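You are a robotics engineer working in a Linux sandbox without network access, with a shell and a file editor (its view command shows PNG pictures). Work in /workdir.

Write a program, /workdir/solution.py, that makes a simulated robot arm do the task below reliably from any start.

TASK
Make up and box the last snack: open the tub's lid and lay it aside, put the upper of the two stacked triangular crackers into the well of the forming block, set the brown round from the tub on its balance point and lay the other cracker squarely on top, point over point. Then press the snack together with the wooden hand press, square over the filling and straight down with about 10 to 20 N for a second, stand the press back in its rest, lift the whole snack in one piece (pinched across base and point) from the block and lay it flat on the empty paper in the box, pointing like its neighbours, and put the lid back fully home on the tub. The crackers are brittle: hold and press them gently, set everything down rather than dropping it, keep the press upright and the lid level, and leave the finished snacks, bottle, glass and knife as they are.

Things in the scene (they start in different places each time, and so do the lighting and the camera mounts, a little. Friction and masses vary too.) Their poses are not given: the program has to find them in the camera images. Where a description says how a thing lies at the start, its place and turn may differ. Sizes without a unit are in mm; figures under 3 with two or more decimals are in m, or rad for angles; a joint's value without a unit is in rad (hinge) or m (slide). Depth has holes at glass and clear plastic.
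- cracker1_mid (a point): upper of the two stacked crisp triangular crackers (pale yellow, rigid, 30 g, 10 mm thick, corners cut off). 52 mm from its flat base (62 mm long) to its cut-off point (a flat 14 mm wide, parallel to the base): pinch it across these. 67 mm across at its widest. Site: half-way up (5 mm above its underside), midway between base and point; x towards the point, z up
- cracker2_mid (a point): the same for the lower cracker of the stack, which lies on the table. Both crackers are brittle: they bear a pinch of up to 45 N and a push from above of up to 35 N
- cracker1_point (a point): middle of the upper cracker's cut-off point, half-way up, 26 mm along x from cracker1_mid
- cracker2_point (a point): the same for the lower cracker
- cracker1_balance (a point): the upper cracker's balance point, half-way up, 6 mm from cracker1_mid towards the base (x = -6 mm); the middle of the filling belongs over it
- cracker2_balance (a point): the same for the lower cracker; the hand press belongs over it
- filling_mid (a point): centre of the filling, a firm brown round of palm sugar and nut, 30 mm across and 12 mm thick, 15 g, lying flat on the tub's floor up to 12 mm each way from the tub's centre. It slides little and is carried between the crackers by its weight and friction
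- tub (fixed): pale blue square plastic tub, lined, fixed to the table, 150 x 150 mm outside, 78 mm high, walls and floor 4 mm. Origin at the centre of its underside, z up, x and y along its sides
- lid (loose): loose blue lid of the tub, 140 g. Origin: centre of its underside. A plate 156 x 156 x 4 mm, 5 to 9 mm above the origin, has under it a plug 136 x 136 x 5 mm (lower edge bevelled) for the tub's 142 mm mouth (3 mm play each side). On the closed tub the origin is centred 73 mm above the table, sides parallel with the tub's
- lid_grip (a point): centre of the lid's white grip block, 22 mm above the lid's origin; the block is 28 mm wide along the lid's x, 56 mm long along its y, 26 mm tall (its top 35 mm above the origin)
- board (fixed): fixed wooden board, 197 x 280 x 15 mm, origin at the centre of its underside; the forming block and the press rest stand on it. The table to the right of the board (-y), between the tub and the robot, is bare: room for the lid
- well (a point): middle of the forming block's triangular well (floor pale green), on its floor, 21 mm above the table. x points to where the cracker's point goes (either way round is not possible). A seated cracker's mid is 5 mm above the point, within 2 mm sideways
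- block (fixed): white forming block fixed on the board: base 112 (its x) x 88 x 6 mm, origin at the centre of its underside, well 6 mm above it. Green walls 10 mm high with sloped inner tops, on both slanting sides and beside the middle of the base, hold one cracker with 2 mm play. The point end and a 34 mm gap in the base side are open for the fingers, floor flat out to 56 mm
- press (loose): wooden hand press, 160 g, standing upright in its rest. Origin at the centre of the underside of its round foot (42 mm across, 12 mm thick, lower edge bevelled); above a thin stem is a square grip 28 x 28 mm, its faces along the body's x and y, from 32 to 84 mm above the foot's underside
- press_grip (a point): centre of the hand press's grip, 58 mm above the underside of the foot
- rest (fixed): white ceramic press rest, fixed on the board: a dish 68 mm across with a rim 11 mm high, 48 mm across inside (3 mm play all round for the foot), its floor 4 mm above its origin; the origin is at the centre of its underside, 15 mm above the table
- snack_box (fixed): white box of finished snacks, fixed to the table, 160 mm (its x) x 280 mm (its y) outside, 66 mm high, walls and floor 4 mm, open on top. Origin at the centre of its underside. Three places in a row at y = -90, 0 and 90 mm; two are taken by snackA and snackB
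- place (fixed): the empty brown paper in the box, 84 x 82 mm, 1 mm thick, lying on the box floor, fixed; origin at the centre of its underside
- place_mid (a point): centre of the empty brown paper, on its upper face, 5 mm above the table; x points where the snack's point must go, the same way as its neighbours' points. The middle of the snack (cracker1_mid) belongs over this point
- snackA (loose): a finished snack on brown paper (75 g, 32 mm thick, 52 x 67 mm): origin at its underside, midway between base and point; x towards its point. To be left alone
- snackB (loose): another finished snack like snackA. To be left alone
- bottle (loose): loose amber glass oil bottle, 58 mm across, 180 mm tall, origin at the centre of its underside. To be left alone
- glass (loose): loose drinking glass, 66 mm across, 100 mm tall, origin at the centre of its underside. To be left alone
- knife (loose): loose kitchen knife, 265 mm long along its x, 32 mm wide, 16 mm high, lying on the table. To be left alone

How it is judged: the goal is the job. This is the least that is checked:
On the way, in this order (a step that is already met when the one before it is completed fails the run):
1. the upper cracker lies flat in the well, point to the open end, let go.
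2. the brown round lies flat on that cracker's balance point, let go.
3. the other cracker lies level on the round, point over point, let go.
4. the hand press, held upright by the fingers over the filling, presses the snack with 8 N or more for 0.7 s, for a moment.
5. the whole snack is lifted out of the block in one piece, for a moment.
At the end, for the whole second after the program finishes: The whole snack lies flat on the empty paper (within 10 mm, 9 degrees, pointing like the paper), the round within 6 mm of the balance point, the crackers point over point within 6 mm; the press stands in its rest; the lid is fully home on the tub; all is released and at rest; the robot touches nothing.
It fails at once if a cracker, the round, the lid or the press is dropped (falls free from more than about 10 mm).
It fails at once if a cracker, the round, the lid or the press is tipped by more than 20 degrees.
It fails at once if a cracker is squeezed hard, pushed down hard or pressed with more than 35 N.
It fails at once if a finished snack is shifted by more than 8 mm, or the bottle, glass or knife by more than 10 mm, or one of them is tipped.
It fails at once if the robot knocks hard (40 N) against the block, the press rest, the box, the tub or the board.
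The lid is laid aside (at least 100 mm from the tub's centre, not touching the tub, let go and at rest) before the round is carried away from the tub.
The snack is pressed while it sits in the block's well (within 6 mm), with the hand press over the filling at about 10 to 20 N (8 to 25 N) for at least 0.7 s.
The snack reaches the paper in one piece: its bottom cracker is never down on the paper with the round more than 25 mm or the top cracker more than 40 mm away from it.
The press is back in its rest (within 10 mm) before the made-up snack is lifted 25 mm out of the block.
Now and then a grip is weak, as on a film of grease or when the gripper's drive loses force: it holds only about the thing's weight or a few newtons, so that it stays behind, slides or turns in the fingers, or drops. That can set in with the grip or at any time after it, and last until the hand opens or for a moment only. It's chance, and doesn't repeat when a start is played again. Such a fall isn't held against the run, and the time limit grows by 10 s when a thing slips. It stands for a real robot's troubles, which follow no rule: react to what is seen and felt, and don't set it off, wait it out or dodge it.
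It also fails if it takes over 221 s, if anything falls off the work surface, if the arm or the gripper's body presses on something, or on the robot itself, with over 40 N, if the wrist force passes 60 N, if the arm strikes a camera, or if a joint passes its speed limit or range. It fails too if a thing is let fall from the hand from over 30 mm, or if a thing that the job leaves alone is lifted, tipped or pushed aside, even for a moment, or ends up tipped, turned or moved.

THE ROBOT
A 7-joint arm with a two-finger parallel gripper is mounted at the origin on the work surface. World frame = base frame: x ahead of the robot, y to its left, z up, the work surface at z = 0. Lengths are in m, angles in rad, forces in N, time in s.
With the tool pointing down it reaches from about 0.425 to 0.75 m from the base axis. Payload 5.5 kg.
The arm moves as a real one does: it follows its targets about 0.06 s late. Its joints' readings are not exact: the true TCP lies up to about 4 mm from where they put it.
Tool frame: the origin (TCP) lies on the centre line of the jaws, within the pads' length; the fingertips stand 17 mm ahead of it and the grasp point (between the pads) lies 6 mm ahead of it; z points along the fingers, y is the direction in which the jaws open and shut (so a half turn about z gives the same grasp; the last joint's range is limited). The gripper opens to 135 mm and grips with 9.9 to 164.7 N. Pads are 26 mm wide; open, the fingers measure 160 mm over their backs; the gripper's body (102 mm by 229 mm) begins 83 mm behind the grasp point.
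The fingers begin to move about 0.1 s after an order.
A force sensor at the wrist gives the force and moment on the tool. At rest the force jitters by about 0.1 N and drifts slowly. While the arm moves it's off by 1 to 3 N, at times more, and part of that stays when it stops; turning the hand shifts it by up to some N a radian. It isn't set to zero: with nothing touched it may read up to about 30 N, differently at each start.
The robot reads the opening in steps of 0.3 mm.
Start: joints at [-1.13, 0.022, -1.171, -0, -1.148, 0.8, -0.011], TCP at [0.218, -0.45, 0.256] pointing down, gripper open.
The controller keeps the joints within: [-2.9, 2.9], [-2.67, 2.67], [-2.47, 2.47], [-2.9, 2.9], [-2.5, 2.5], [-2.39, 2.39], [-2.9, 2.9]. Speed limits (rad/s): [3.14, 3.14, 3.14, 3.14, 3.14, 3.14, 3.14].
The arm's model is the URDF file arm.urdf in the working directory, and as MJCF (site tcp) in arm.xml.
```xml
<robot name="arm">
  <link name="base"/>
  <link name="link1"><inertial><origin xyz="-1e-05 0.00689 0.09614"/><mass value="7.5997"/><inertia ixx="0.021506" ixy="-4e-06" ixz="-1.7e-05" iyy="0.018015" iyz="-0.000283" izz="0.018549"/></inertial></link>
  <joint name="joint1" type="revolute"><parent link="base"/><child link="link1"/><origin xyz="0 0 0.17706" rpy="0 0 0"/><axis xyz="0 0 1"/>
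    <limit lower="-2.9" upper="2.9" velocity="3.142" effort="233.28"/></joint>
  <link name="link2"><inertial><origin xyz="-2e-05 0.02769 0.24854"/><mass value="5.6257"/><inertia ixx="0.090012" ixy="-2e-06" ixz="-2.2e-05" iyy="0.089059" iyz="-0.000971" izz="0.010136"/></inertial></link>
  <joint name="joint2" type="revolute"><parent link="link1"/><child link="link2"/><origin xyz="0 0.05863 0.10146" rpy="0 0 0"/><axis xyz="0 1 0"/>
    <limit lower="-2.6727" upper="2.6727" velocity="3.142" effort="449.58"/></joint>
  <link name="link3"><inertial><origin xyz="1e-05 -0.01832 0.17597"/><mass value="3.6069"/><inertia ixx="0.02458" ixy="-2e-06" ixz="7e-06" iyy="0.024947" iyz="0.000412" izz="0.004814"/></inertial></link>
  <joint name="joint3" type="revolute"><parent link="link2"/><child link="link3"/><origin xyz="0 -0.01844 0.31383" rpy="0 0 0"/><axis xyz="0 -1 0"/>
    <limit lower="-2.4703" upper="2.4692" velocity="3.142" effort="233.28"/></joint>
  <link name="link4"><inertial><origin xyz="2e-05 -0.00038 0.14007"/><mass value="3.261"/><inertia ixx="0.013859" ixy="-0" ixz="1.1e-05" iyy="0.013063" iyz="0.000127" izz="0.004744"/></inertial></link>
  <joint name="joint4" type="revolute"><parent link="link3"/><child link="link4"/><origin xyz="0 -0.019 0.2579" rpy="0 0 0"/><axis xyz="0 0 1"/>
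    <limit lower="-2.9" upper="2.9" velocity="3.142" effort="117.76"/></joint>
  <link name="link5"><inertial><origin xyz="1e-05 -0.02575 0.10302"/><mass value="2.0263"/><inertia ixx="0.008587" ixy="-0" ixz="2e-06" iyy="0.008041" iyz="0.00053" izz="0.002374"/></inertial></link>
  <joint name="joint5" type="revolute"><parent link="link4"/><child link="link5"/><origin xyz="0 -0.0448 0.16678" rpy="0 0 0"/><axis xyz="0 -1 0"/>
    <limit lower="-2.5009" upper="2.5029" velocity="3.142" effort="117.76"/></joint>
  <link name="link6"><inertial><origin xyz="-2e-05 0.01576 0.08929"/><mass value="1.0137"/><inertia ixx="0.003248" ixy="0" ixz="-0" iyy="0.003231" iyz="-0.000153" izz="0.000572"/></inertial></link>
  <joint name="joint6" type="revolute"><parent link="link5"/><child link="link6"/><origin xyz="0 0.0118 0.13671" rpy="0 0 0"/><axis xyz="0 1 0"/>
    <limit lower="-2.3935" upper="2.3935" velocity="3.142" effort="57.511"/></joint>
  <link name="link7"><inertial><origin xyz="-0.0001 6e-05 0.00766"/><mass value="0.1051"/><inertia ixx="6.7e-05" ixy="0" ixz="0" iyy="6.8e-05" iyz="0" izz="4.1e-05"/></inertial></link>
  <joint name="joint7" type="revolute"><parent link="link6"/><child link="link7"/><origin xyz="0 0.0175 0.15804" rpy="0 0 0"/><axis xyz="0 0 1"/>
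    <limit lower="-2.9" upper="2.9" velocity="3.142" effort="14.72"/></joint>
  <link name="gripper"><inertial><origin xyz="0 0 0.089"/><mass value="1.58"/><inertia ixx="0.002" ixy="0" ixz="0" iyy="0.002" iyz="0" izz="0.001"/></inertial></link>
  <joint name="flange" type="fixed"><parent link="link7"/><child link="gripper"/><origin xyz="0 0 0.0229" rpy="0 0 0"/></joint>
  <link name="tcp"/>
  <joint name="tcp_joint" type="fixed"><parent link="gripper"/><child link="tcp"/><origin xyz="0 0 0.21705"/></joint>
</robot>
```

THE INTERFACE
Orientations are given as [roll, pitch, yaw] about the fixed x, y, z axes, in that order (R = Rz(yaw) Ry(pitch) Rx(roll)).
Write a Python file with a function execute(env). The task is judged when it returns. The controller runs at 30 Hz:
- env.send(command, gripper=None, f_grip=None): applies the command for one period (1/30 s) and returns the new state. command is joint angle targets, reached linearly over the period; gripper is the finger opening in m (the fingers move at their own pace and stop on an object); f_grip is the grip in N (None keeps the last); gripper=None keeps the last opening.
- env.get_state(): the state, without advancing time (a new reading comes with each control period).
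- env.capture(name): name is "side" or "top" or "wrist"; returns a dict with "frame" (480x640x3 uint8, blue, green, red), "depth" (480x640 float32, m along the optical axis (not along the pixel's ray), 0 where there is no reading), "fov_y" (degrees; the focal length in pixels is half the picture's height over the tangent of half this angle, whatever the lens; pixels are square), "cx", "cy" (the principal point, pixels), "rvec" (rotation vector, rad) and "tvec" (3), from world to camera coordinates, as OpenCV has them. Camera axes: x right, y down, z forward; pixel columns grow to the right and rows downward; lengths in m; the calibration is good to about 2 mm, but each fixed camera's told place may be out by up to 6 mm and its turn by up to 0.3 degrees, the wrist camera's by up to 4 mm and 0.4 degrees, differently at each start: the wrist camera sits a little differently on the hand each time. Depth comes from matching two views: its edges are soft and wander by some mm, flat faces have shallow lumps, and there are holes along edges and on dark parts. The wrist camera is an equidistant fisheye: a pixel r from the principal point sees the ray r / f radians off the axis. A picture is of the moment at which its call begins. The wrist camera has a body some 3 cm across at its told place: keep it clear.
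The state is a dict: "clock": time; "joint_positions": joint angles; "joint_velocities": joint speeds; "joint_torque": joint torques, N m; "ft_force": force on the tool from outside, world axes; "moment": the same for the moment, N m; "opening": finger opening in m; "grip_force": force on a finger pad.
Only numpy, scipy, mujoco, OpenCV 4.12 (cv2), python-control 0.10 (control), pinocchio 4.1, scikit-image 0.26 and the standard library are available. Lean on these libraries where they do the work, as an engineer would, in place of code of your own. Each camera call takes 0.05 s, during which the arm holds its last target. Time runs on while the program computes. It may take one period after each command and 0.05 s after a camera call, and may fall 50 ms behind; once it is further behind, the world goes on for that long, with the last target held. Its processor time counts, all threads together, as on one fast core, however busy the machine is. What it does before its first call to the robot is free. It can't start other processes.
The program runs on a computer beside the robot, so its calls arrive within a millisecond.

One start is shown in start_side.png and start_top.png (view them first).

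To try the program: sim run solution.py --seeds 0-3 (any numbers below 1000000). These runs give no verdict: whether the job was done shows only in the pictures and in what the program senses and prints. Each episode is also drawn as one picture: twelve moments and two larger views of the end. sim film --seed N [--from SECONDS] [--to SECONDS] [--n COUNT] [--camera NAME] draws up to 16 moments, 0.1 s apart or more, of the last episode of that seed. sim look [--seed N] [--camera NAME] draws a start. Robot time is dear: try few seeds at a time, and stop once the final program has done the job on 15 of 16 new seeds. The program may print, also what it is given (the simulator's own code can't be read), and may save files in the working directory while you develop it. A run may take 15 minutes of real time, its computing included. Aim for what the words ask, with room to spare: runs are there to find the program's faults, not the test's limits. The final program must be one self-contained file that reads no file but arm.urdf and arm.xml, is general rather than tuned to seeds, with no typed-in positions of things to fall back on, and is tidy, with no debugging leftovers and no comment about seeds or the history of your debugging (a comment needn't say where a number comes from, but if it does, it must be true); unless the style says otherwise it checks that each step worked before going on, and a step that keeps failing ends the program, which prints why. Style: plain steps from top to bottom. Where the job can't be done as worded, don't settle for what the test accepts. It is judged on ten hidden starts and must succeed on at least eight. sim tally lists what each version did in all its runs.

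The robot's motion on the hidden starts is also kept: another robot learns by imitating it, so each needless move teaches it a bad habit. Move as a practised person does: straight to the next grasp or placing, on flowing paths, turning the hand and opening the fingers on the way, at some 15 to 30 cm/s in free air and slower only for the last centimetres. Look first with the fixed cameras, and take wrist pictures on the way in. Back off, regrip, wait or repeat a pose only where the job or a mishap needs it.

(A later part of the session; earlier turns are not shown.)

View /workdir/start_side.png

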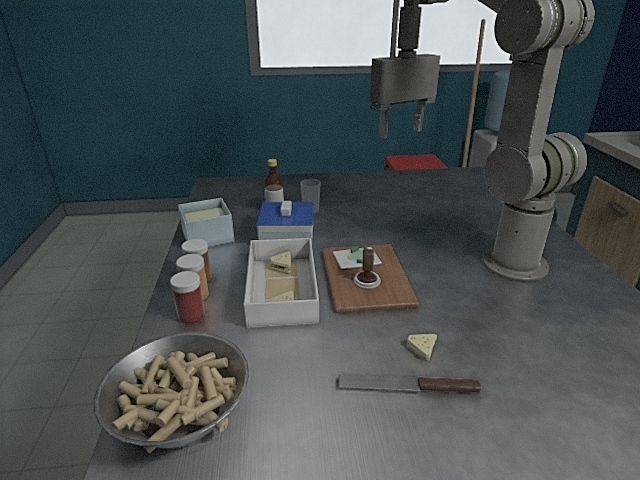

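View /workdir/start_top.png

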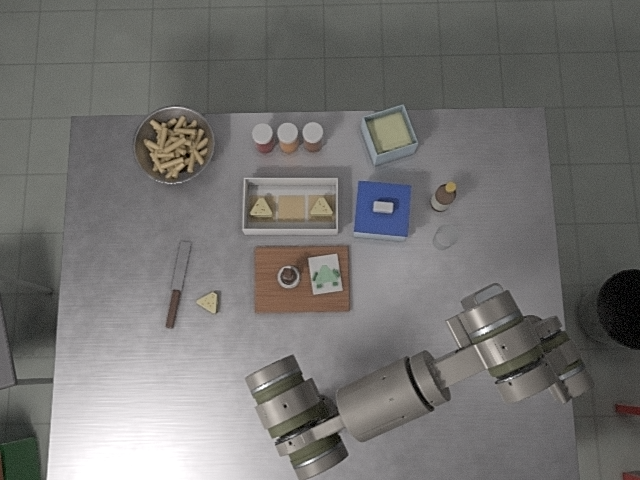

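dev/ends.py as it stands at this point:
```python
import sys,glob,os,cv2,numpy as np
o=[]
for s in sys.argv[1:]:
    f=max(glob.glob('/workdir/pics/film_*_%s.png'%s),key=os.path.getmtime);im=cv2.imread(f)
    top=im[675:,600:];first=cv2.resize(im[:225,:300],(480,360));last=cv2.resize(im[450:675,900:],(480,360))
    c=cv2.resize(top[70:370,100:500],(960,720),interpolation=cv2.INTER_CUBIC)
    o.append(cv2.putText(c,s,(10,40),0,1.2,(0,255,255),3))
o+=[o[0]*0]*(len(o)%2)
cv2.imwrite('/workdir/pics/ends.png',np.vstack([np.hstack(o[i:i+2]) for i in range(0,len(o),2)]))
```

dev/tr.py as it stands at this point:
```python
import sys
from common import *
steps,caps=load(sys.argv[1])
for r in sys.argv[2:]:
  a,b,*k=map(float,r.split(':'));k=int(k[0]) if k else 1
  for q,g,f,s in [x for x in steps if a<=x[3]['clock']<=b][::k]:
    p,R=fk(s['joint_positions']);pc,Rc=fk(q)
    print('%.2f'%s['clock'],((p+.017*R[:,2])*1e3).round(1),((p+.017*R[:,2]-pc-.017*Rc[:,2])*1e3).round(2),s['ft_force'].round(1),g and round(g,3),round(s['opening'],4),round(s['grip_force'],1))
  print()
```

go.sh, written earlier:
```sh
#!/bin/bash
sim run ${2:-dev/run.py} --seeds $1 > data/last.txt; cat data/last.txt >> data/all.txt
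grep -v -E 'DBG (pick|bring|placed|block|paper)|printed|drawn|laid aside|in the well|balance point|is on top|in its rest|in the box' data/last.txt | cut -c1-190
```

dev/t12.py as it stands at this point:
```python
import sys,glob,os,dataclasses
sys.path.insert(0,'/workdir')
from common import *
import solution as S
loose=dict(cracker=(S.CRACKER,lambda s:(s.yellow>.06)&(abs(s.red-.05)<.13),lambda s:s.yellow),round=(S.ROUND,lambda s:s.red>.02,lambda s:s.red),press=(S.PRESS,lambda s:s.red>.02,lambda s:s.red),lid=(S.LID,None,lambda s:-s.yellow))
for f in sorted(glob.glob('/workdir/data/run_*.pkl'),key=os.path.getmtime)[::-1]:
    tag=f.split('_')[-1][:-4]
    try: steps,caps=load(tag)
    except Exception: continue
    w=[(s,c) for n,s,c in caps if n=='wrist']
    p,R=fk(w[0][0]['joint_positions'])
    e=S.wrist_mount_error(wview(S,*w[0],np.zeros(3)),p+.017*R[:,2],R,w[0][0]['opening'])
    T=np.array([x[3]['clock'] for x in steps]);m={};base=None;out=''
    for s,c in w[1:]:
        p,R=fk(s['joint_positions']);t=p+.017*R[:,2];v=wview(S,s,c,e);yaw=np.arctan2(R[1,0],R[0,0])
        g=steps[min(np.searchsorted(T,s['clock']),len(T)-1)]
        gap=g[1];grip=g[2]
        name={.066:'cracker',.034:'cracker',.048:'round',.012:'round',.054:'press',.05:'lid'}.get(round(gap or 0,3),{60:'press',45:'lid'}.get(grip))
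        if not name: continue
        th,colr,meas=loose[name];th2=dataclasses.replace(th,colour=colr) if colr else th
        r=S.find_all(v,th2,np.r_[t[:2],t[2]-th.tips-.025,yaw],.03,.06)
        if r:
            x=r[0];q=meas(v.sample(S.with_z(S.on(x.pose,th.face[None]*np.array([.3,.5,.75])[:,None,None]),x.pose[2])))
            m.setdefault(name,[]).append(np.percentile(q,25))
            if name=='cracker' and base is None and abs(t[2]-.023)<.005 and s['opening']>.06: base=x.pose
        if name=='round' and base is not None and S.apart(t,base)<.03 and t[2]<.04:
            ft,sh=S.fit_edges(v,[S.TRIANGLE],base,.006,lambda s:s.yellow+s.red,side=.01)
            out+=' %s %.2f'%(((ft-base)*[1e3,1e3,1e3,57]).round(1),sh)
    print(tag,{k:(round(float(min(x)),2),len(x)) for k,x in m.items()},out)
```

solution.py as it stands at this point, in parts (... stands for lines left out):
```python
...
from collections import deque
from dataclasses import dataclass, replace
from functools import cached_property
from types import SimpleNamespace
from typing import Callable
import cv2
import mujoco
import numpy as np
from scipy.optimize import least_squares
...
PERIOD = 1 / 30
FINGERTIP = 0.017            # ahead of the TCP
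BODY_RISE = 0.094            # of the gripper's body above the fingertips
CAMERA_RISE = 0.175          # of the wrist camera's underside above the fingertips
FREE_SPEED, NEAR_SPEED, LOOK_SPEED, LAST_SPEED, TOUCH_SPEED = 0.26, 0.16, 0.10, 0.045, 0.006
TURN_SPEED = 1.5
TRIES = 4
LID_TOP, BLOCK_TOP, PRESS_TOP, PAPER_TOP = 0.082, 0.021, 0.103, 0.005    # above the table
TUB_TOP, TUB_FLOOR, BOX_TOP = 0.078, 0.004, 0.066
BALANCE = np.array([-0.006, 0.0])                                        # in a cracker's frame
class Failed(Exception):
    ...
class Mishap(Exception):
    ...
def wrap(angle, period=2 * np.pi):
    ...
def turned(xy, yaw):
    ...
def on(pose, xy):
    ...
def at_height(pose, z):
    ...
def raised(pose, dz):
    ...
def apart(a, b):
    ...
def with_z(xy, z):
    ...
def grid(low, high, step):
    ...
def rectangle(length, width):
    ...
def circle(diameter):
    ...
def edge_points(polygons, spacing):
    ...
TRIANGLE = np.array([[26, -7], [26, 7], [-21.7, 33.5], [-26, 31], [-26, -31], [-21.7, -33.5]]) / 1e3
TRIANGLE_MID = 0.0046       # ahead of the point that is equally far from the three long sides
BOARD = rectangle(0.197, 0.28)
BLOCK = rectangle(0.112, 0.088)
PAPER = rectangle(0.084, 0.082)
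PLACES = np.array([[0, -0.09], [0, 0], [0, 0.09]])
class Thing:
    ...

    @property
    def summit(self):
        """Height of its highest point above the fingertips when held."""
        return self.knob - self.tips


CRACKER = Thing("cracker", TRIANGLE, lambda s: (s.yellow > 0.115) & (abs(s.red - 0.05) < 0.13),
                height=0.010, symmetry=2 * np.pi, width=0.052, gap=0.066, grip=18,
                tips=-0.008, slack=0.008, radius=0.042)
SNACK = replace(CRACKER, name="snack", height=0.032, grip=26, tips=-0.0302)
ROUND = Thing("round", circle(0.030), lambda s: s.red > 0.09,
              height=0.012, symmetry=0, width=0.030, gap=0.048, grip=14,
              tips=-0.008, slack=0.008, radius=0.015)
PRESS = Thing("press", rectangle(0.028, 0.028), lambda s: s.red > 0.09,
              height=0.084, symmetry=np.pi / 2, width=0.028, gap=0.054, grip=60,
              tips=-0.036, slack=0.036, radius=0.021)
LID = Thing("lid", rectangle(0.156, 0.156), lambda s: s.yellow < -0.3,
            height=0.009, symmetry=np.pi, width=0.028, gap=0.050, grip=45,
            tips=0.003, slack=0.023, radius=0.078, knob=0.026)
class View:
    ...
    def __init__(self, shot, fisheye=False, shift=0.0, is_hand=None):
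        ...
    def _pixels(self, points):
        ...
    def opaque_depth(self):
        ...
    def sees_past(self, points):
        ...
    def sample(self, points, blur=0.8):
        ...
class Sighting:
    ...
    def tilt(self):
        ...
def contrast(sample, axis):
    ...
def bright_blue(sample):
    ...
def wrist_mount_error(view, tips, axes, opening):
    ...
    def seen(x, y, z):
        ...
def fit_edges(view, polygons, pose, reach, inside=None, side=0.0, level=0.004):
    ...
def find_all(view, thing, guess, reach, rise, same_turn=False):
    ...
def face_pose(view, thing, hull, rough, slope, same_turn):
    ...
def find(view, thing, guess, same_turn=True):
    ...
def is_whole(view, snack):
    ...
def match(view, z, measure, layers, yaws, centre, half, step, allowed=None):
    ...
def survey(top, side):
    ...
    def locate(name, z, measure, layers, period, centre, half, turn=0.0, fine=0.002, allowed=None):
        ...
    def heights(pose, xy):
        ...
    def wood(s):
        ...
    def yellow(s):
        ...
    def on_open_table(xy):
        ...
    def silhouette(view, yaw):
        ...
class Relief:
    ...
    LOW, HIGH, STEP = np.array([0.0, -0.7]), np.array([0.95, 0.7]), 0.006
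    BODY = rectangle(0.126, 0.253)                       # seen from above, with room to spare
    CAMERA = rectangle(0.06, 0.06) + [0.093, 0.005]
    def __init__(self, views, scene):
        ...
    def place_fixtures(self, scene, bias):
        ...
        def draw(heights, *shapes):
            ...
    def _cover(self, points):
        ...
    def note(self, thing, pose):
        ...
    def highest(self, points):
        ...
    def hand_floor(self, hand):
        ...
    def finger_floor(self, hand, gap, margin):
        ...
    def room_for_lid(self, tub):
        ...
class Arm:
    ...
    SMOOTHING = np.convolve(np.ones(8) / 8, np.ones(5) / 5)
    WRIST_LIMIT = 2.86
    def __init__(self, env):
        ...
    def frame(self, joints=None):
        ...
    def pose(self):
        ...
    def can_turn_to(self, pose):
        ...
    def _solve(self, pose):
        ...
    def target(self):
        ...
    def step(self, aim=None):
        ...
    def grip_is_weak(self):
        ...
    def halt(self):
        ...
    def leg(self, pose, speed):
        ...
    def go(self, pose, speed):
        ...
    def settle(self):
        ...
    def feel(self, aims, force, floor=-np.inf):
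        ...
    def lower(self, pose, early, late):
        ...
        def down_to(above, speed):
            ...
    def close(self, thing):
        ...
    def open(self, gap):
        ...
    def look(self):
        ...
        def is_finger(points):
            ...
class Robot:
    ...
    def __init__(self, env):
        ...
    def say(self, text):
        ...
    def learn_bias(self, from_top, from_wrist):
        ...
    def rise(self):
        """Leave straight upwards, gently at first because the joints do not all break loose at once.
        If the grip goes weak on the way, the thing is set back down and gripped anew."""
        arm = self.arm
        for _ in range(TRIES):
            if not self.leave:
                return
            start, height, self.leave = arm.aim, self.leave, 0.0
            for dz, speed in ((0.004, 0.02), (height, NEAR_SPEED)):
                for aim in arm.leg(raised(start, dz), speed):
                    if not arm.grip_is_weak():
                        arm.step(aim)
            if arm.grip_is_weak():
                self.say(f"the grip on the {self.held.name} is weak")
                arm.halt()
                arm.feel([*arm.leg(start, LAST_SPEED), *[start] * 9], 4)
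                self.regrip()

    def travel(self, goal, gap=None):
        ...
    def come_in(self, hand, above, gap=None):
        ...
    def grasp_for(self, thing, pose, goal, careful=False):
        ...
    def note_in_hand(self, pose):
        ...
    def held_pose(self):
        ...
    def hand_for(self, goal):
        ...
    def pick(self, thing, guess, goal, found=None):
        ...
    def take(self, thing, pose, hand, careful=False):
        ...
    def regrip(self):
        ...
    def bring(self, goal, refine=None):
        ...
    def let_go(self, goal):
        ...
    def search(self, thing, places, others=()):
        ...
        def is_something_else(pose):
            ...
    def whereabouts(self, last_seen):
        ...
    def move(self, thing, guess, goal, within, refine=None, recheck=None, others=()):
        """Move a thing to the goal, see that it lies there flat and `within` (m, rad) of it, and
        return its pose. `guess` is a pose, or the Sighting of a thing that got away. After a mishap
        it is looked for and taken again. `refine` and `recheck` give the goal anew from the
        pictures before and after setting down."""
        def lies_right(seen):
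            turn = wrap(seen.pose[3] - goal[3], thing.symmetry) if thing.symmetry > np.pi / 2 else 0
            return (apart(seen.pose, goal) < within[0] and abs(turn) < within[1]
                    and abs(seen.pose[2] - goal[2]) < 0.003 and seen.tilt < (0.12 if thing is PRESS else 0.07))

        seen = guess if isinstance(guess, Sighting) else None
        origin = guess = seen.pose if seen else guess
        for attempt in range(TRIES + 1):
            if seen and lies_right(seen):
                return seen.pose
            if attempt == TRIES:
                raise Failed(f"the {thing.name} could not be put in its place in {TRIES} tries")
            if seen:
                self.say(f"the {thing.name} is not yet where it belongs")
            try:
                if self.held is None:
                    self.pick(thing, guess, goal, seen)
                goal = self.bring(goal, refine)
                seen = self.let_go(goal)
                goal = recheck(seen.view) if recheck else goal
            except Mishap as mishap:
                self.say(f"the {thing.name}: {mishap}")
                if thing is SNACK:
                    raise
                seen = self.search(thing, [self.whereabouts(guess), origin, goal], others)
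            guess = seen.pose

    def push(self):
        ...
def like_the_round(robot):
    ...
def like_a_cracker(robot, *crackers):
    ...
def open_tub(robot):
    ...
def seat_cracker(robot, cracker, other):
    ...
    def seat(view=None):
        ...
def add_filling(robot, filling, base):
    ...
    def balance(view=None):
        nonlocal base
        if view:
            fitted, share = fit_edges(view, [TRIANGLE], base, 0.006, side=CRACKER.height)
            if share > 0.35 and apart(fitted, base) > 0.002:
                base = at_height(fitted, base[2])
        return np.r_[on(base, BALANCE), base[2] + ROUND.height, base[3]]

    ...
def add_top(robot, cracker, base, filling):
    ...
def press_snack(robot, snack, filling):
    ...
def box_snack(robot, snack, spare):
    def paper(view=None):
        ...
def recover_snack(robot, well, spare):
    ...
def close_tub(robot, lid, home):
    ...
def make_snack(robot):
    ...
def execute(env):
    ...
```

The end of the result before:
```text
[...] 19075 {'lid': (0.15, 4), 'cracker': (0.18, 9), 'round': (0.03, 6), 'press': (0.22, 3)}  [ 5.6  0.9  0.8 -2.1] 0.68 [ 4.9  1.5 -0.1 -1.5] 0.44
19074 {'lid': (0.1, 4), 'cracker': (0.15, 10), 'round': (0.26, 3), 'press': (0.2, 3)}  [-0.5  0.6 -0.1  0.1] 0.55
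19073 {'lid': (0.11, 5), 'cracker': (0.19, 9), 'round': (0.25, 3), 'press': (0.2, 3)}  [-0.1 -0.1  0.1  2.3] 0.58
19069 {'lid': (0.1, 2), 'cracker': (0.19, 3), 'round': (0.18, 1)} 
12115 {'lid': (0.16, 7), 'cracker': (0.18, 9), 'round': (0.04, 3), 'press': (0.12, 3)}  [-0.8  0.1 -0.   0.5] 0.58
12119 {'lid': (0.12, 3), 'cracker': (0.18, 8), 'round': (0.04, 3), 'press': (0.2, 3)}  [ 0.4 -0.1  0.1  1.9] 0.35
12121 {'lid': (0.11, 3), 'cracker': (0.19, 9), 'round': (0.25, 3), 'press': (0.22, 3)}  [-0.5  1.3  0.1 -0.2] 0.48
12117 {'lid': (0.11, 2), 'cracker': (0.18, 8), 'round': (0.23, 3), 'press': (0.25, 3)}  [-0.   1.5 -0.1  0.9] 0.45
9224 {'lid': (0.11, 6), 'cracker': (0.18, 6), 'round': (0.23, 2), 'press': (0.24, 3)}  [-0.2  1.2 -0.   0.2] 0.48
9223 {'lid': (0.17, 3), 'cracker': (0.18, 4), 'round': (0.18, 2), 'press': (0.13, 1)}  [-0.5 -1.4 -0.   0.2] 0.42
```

```bash
cd /workdir && python - <<'E'
s=open('dev/t12.py').read()
s=s.replace("np.array([.3,.5,.75])","np.array([.8,.9] if name=='lid' else [.3,.5,.75])")
s=s.replace("            m.setdefault","            if name=='round': out+=' |'+' '.join('z%.0f t%.2f'%(y.pose[2]*1e3,y.tilt) for y in r)+' r%.2f'%np.percentile(q,25)\n            m.setdefault")
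s=s.replace("            out+=' %s %.2f'%(((ft-base)*[1e3,1e3,1e3,57]).round(1),sh)\n","")
s=s.replace("{k:(round(float(min(x)),2),len(x)) for k,x in m.items()}","'lid %.2f'%min(m['lid'])")
open('dev/t13.py','w').write(s)
E
python dev/t13.py 2>&1 | grep -v Warn
```

```text
20337 lid 0.06  |z17 t0.01 r0.06 |z95 t0.01 r0.14 |z43 t0.00 z31 t0.01 r0.18
20336 lid 0.06  |z16 t0.02 r0.22 |z96 t0.02 r0.23 |z43 t0.02 r0.23
27726 lid 0.07  |z17 t0.03 r0.22 |z99 t0.01 r0.28 |z43 t0.02 r0.26 |z44 t0.02 z31 t0.01 r0.26 |z82 t0.02 z16 t0.00 r0.28 |z44 t0.02 r0.27
27724 lid 0.04  |z16 t0.02 r0.23 |z103 t0.01 r0.21
22615 lid 0.06  |z16 t0.03 r0.23 |z95 t0.01 z15 t0.01 r0.24 |z43 t0.01 r0.23
22614 lid 0.05  |z16 t0.02 r0.18 |z95 t0.02 r0.23 |z31 t0.03 z44 t0.02 r0.03 |z43 t0.02 r0.21 |z79 t0.02 z15 t0.07 r0.22 |z31 t0.02 z43 t0.01 r0.04
17459 lid 0.06  |z16 t0.02 r0.24 |z93 t0.03 r0.27 |z43 t0.01 r0.26
17460 lid 0.06  |z16 t0.01 r0.26 |z95 t0.01 r0.25 |z43 t0.01 r0.24
12688 lid 0.09  |z16 t0.03 r0.16 |z96 t0.03 r0.19 |z43 t0.01 r0.19
12690 lid 0.08  |z16 t0.01 r0.16 |z97 t0.01 r0.17 |z43 t0.01 r0.20
5823 lid 0.07  |z16 t0.02 r0.25 |z94 t0.01 z16 t0.01 r0.27 |z43 t0.00 r0.26
2315 lid 0.05  |z16 t0.03 r0.25
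2316 lid 0.08  |z17 t0.02 r0.22 |z103 t0.02 r0.17 |z13 t0.02 r0.18
25270 lid 0.04  |z15 t0.01 r0.12 |z96 t0.02 r0.20 |z43 t0.00 r0.22
25268 lid 0.04  |z16 t0.00 r0.22 |z95 t0.01 r0.28 |z31 t0.01 z43 t0.01 r0.04
25266 lid 0.06  |z16 t0.02 r0.22 |z95 t0.01 r0.24 |z43 t0.01 r0.23
25265 lid 0.05  |z15 t0.02 r0.18 |z95 t0.02 z14 t0.00 r0.24 |z43 t0.02 r0.24
19075 lid 0.06  |z16 t0.03 r0.22 |z96 t0.01 r0.24 |z31 t0.02 z43 t0.02 r0.03 |z43 t0.02 r0.23 |z80 t0.02 z15 t0.01 r0.24 |z43 t0.01 r0.24
19074 lid 0.06  |z16 t0.01 r0.26 |z97 t0.02 z15 t0.04 r0.29 |z43 t0.00 r0.29
19073 lid 0.05  |z17 t0.01 r0.25 |z96 t0.01 r0.26 |z44 t0.01 r0.25
19069 lid 0.05  |z15 t0.03 r0.18
12115 lid 0.05  |z16 t0.01 r0.17 |z94 t0.02 r0.21 |z31 t0.01 z43 t0.01 r0.04
12119 lid 0.06  |z17 t0.02 r0.23 |z91 t0.01 r0.21 |z32 t0.01 z43 t0.02 r0.04
12121 lid 0.05  |z17 t0.02 r0.26 |z90 t0.03 z16 t0.01 r0.26 |z43 t0.01 r0.25
12117 lid 0.05  |z16 t0.01 r0.24 |z90 t0.03 z15 t0.01 r0.24 |z43 t0.01 r0.23
9224 lid 0.05  |z16 t0.01 r0.24 |z43 t0.01 r0.23
9223 lid 0.09  |z16 t0.03 r0.18 |z43 t0.00 r0.21
```

```bash
cd /workdir && python - <<'E'
exec(open('dev/ed.py').read())
rep('''CRACKER = Thing("cracker"''','''def is_brown(sample):
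    """More red than yellow, which holds under a sheen too."""
    return sample.red > 0.02 + 0.3 * np.maximum(sample.yellow, 0)


CRACKER = Thing("cracker"''')
rep("lambda s: s.red > 0.09,","is_brown,")
rep("""                goal = recheck(seen.view) if recheck else goal
""","""                if recheck and not lies_right(seen):
                    goal = recheck(seen.view)
""")
rep("""`refine` and `recheck` give the goal anew from the
        pictures before and after setting down.\"\"\"""","""`refine` gives the goal anew from the picture on the way
        in, `recheck` from the one after letting go, should the thing seem to lie wrong.\"\"\"""")
rep("""base, 0.006, side=CRACKER.height)
            if share > 0.35 and apart(fitted, base) > 0.002:""","""base, 0.006, lambda s: s.yellow + s.red, CRACKER.height)
            if share > 0.3:""")
save()
s=open('dev/t13.py').read()
s=s.replace("lambda s:s.red>.02,lambda s:s.red)","None,lambda s:s.red-.3*np.maximum(s.yellow,0))").replace("lambda s:-s.yellow)","lambda s:np.where(abs(s.z-np.nanmin(s.z))<.008,-s.yellow,9))")
s=s.replace("'lid %.2f'%min(m['lid'])","'lid %.2f'%min(m['lid']),'press',np.round(m.get('press',[]),2)")
open('dev/t13.py','w').write(s)
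E
python dev/t13.py 2>&1 | grep -v Warn
```

```text
20337 lid 0.19 press [0.15 0.15 0.18]  |z17 t0.01 r0.05 |z95 t0.01 r0.11 |z43 t0.00 r0.14
20336 lid 0.22 press [0.23 0.22 0.21]  |z16 t0.02 r0.19 |z96 t0.02 r0.20 |z43 t0.02 r0.20
27726 lid 0.23 press [0.15 0.16 0.15]  |z17 t0.03 r0.18 |z99 t0.01 r0.24 |z43 t0.02 r0.23 |z44 t0.02 r0.23 |z82 t0.02 z16 t0.00 r0.24 |z44 t0.02 r0.24
27724 lid 0.18 press []  |z16 t0.02 r0.19 |z103 t0.01 r0.18
22615 lid 0.20 press [0.16 0.16 0.17]  |z16 t0.03 r0.20 |z95 t0.01 z15 t0.01 r0.20 |z43 t0.01 r0.20
22614 lid 0.19 press [0.12 0.11 0.14]  |z16 t0.02 r0.16 |z95 t0.02 r0.20 |z44 t0.02 r0.19 |z43 t0.02 r0.18 |z79 t0.02 z15 t0.07 r0.19 |z43 t0.01 r0.18
17459 lid 0.23 press [0.17 0.19 0.18]  |z16 t0.02 r0.20 |z93 t0.03 r0.23 |z43 t0.01 r0.22
17460 lid 0.21 press [0.18 0.18 0.17]  |z16 t0.01 r0.22 |z95 t0.01 r0.21 |z43 t0.01 r0.21
12688 lid 0.24 press [0.1  0.13 0.16 0.17]  |z16 t0.03 r0.14 |z96 t0.03 r0.15 |z43 t0.01 r0.16
12690 lid 0.22 press []  |z16 t0.01 r0.14 |z97 t0.01 r0.13 |z43 t0.01 r0.17
5823 lid 0.22 press [0.12 0.11 0.15]  |z16 t0.02 r0.22 |z94 t0.01 z16 t0.01 r0.23 |z43 t0.00 r0.23
2315 lid 0.18 press []  |z16 t0.03 r0.21
2316 lid 0.23 press []  |z17 t0.02 r0.19 |z103 t0.02 r0.14 |z13 t0.02 r0.16
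25270 lid 0.17 press [0.18 0.19 0.19 0.19]  |z15 t0.01 r0.11 |z96 t0.02 r0.16 |z43 t0.00 r0.18
25268 lid 0.18 press [0.2  0.18 0.21]  |z16 t0.00 r0.19 |z95 t0.01 r0.24 |z43 t0.01 r0.23
25266 lid 0.22 press [0.18 0.19 0.19]  |z16 t0.02 r0.19 |z95 t0.01 r0.21 |z43 t0.01 r0.20
25265 lid 0.18 press [0.17 0.17 0.17]  |z15 t0.02 r0.16 |z95 t0.02 z14 t0.00 r0.20 |z43 t0.02 r0.20
19075 lid 0.22 press [0.19 0.2  0.19]  |z16 t0.03 r0.19 |z96 t0.01 r0.20 |z43 t0.02 r0.22 |z43 t0.02 r0.20 |z80 t0.02 z15 t0.01 r0.21 |z43 t0.01 r0.20
19074 lid 0.21 press [0.18 0.18 0.16]  |z16 t0.01 r0.22 |z97 t0.02 z15 t0.04 r0.24 |z43 t0.00 r0.24
19073 lid 0.19 press [0.18 0.18 0.16]  |z17 t0.01 r0.22 |z96 t0.01 r0.22 |z44 t0.01 r0.22
19069 lid 0.18 press []  |z15 t0.03 r0.16
12115 lid 0.34 press [0.14 0.11 0.1 ]  |z16 t0.01 r0.15 |z94 t0.02 r0.18 |z43 t0.01 r0.18
12119 lid 0.20 press [0.19 0.16 0.18]  |z17 t0.02 r0.20 |z91 t0.01 r0.19 |z43 t0.02 r0.18
12121 lid 0.18 press [0.19 0.19 0.19]  |z17 t0.02 r0.22 |z90 t0.03 z16 t0.01 r0.23 |z43 t0.01 r0.22
12117 lid 0.20 press [0.2 0.2 0.2]  |z16 t0.01 r0.21 |z90 t0.03 z15 t0.01 r0.21 |z43 t0.01 r0.20
9224 lid 0.40 press [0.2  0.18 0.2 ]  |z16 t0.01 r0.20 |z43 t0.01 r0.20
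9223 lid 0.21 press [0.12]  |z16 t0.03 r0.16 |z43 t0.00 r0.18
```

```bash
cd /workdir && python - <<'E'
exec(open('dev/ed.py').read())
rep("""                arm.feel([*arm.leg(start, LAST_SPEED), *[start] * 9], 4)
""","""                arm.go(at_height(start, min(arm.aim[2], start[2] + self.held.slack)), LAST_SPEED)
                arm.feel([*arm.leg(start, 2 * TOUCH_SPEED), *[start] * 9], 4)
""")
save()
E
cat > dev/fin.sh <<'E'
#!/bin/bash
sim run solution.py --seeds $1-$2 | tee -a data/final.txt | grep -v -E 'printed|drawn|laid aside|in the well|balance point|is on top|in its rest|in the box' | sed 's/(forces smoothed.*limit)//'
python dev/ends.py $(seq $1 $2)
E
chmod +x dev/fin.sh; md5sum solution.py; dev/fin.sh 108 111
```

View /workdir/pics/ends.png

```text
45b36576dc391ff66b59d1f2733932ad  solution.py
seed 108: ran (58.17 s, 0.28 s of it while the program computed)
  peaks : {'wrist_N': 16.41, 'joint_speed': 0.33}
     18.3 s  the grip on the round is weak
     37.8 s  pressed with 17 N
     51.0 s  the grip on the lid is weak
     56.0 s  the lid is home
seed 109: ran (55.62 s, 0.37 s of it while the program computed)
  peaks : {'wrist_N': 13.77, 'joint_speed': 0.31}
     34.0 s  pressed with 15 N
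     40.0 s  the grip on the snack is weak
     41.4 s  the grip on the snack is weak
     53.4 s  the lid is home
seed 110: ran (54.06 s, 0.31 s of it while the program computed)
  peaks : {'wrist_N': 16.25, 'joint_speed': 0.3}
     35.5 s  pressed with 17 N
     51.8 s  the lid is home
seed 111: ran (55.66 s, 0.34 s of it while the program computed)
  peaks : {'wrist_N': 14.84, 'joint_speed': 0.32}
     23.7 s  the grip on the cracker is weak
     31.2 s  the grip on the press is weak
     36.8 s  pressed with 16 N
     53.4 s  the lid is home
4 run
```

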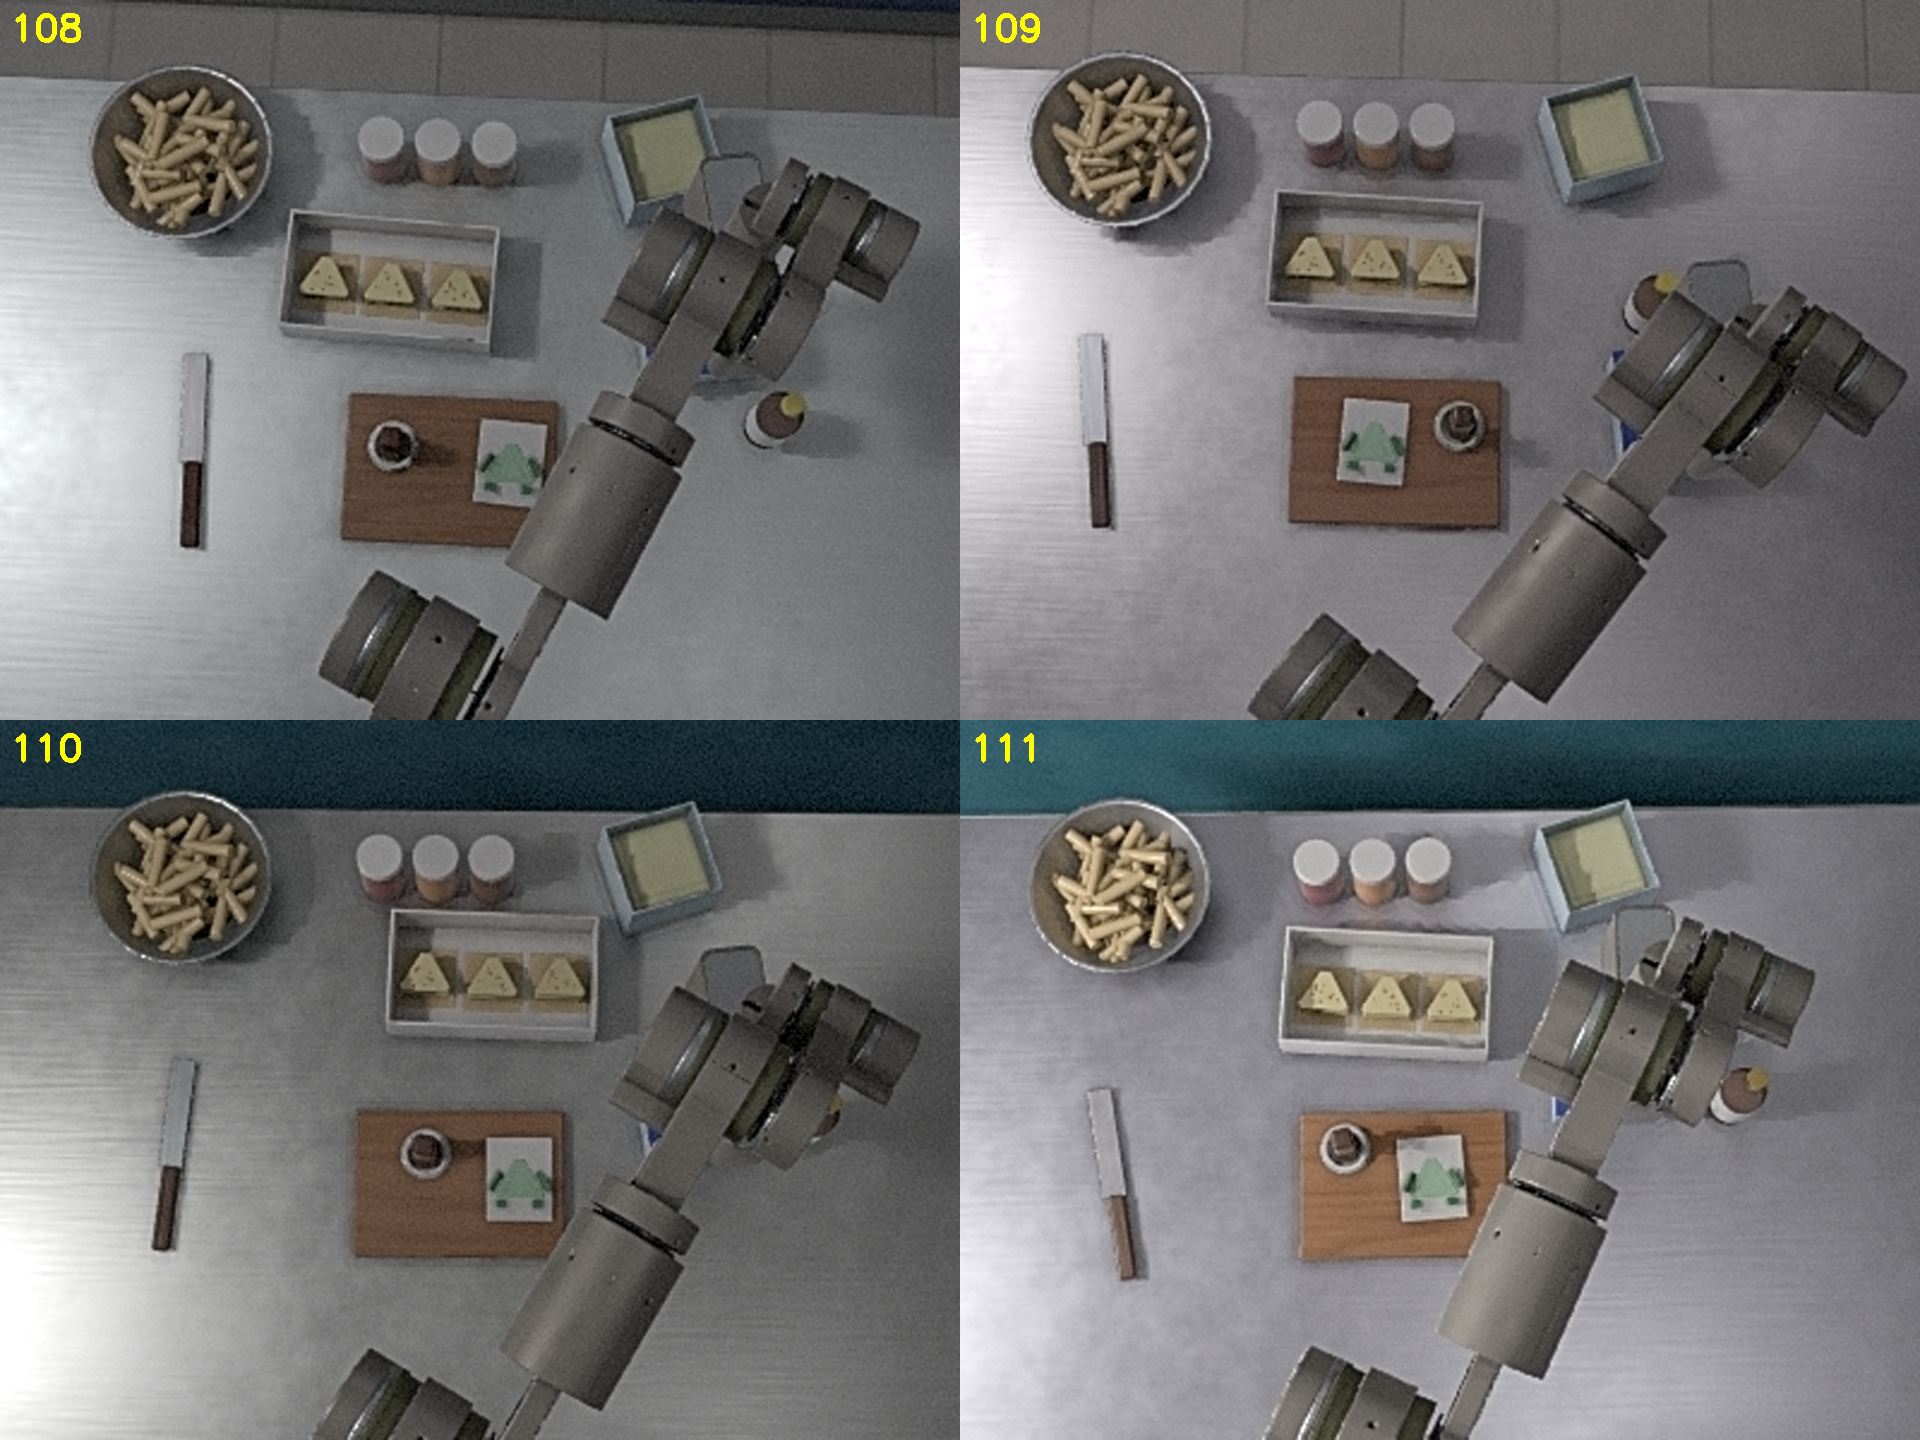

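```bash
cd /workdir && dev/go.sh 109; t=$(ls -t data/run_*.pkl | head -1 | sed 's/.*_//;s/.pkl//'); cd dev; python tr.py $t 39.0:41.2:2
```

```text
seed 109: ran (54.08 s, 0.31 s of it while the program computed)
  peaks (forces smoothed over 0.04 s; joint_speed as a share of its limit): {'wrist_N': 14.54, 'joint_speed': 0.29}
     10.9 s  the grip on the cracker is weak
     35.6 s  pressed with 15 N
     51.9 s  the lid is home
    /workdir/data/run_225832_30734.pkl
1 run
39.01 [449.6 -66.1  72. ] [-0.83  0.12 -6.33] [-2.6  2.2 -5.9] 0.054 0.054 0.0
39.08 [449.3 -66.   77. ] [-1.21  0.18 -8.01] [-2.9  2.9 -7.3] 0.054 0.054 0.0
39.14 [449.7 -66.1  85.1] [-0.81  0.11 -8.84] [-2.7  2.5 -7.2] 0.054 0.054 0.0
39.21 [450.3 -66.4  95.4] [-0.16 -0.44 -8.7 ] [-2.6  2.8 -7.2] 0.066 0.054 0.0
39.27 [450.6 -66.5 106.4] [ 0.59 -2.56 -7.17] [-2.1  1.7 -6.3] 0.066 0.054 0.0
39.34 [450.  -65.2 115.4] [ 1.12 -7.04 -5.16] [-2.2  1.  -5.2] 0.066 0.0605 0.0
39.41 [448.2 -59.1 120.7] [  1.33 -11.21  -3.78] [-2.4  0.5 -6.3] 0.066 0.0647 0.0
39.48 [446.1 -48.2 124.1] [  2.15 -14.85  -1.37] [-3.9  1.5 -6.8] 0.066 0.0657 0.0
39.54 [445.9 -33.7 127.7] [  5.4  -17.26   3.21] [-0.4 -0.2 -3.3] 0.066 0.0661 0.0
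39.61 [443.5 -16.6 127.6] [  6.49 -17.71   4.94] [-3.3  1.7 -5.2] 0.066 0.0661 0.0
39.67 [439.4   1.  125.8] [  5.62 -16.61   5.26] [-0.6  3.3 -4.6] 0.066 0.0661 0.0
39.74 [434.5  17.2 123.2] [  3.56 -14.27   5.59] [-3.2  1.8 -3.9] 0.066 0.0661 0.0
39.81 [431.3  30.3 119.9] [  2.22 -10.86   6.39] [-1.4  4.2 -5.3] 0.066 0.0661 0.0
39.92 [429.4  41.8 113.7] [ 1.44 -4.75  5.58] [-1.6  2.2 -4. ] 0.066 0.0661 0.0
39.99 [428.8  44.8 109.2] [ 1.19 -3.7   7.43] [-2.4  3.1 -4.3] 0.066 0.0661 0.0
40.06 [428.5  46.6 102.3] [ 0.92 -2.08  7.31] [-2.5  2.3 -3.8] 0.066 0.0661 0.0
40.12 [428.4  47.3  94.7] [ 0.64 -1.5   6.69] [-3.5  1.6 -4.3] 0.066 0.0661 0.0
40.19 [428.2  47.6  87.2] [ 0.35 -1.26  6.17] [-2.6  2.4 -4.9] 0.066 0.0661 0.0
40.26 [428.2  47.9  79.9] [ 0.17 -1.05  5.81] [-1.5  1.8 -4.9] 0.066 0.0661 0.0
40.33 [428.3  48.1  72.8] [ 0.13 -0.86  5.55] [-1.3  3.  -4.8] 0.066 0.0661 0.0
40.39 [428.4  48.3  66. ] [ 0.19 -0.7   5.45] [-1.8  3.1 -5.2] 0.066 0.0661 0.0
40.46 [428.6  48.5  59.5] [ 0.33 -0.56  5.51] [-3.1  2.5 -5.1] 0.066 0.0661 0.0
40.52 [428.8  48.6  53.3] [ 0.52 -0.46  5.68] [-2.5  2.3 -5.2] 0.066 0.0661 0.0
40.59 [429.1  48.7  47.3] [ 0.76 -0.38  5.77] [-2.2  2.2 -6.4] 0.066 0.0661 0.0
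40.66 [429.4  48.7  41.9] [ 1.06 -0.33  5.68] [-1.9  0.7 -5.4] 0.066 0.0661 0.0
40.73 [429.7  48.8  37.3] [ 1.39 -0.28  5.49] [-2.6  2.5 -5.4] 0.066 0.0661 0.0
40.79 [429.9  48.8  33.4] [ 1.62 -0.24  5.  ] [-2.8  2.4 -6.1] 0.066 0.0661 0.0
40.86 [429.7  48.8  29.8] [ 1.41 -0.26  3.84] [-2.3  1.5 -6.2] 0.066 0.0661 0.0
40.92 [429.4  48.8  27. ] [ 1.07 -0.3   2.66] [-2.7  1.9 -5.9] 0.066 0.0661 0.0
40.99 [429.1  48.7  25.1] [ 0.81 -0.32  1.67] [-2.6  2.1 -5. ] 0.066 0.0661 0.0
41.06 [429.   48.7  24. ] [ 0.64 -0.34  0.92] [-2.5  2.2 -5. ] 0.034 0.0661 0.0
41.12 [428.8  48.7  23.5] [ 0.52 -0.36  0.48] [-2.5  2.1 -5.3] 0.034 0.0661 0.0
41.19 [428.7  48.7  23.4] [ 0.42 -0.37  0.31] [-2.6  2.6 -5. ] 0.034 0.0592 0.0
```

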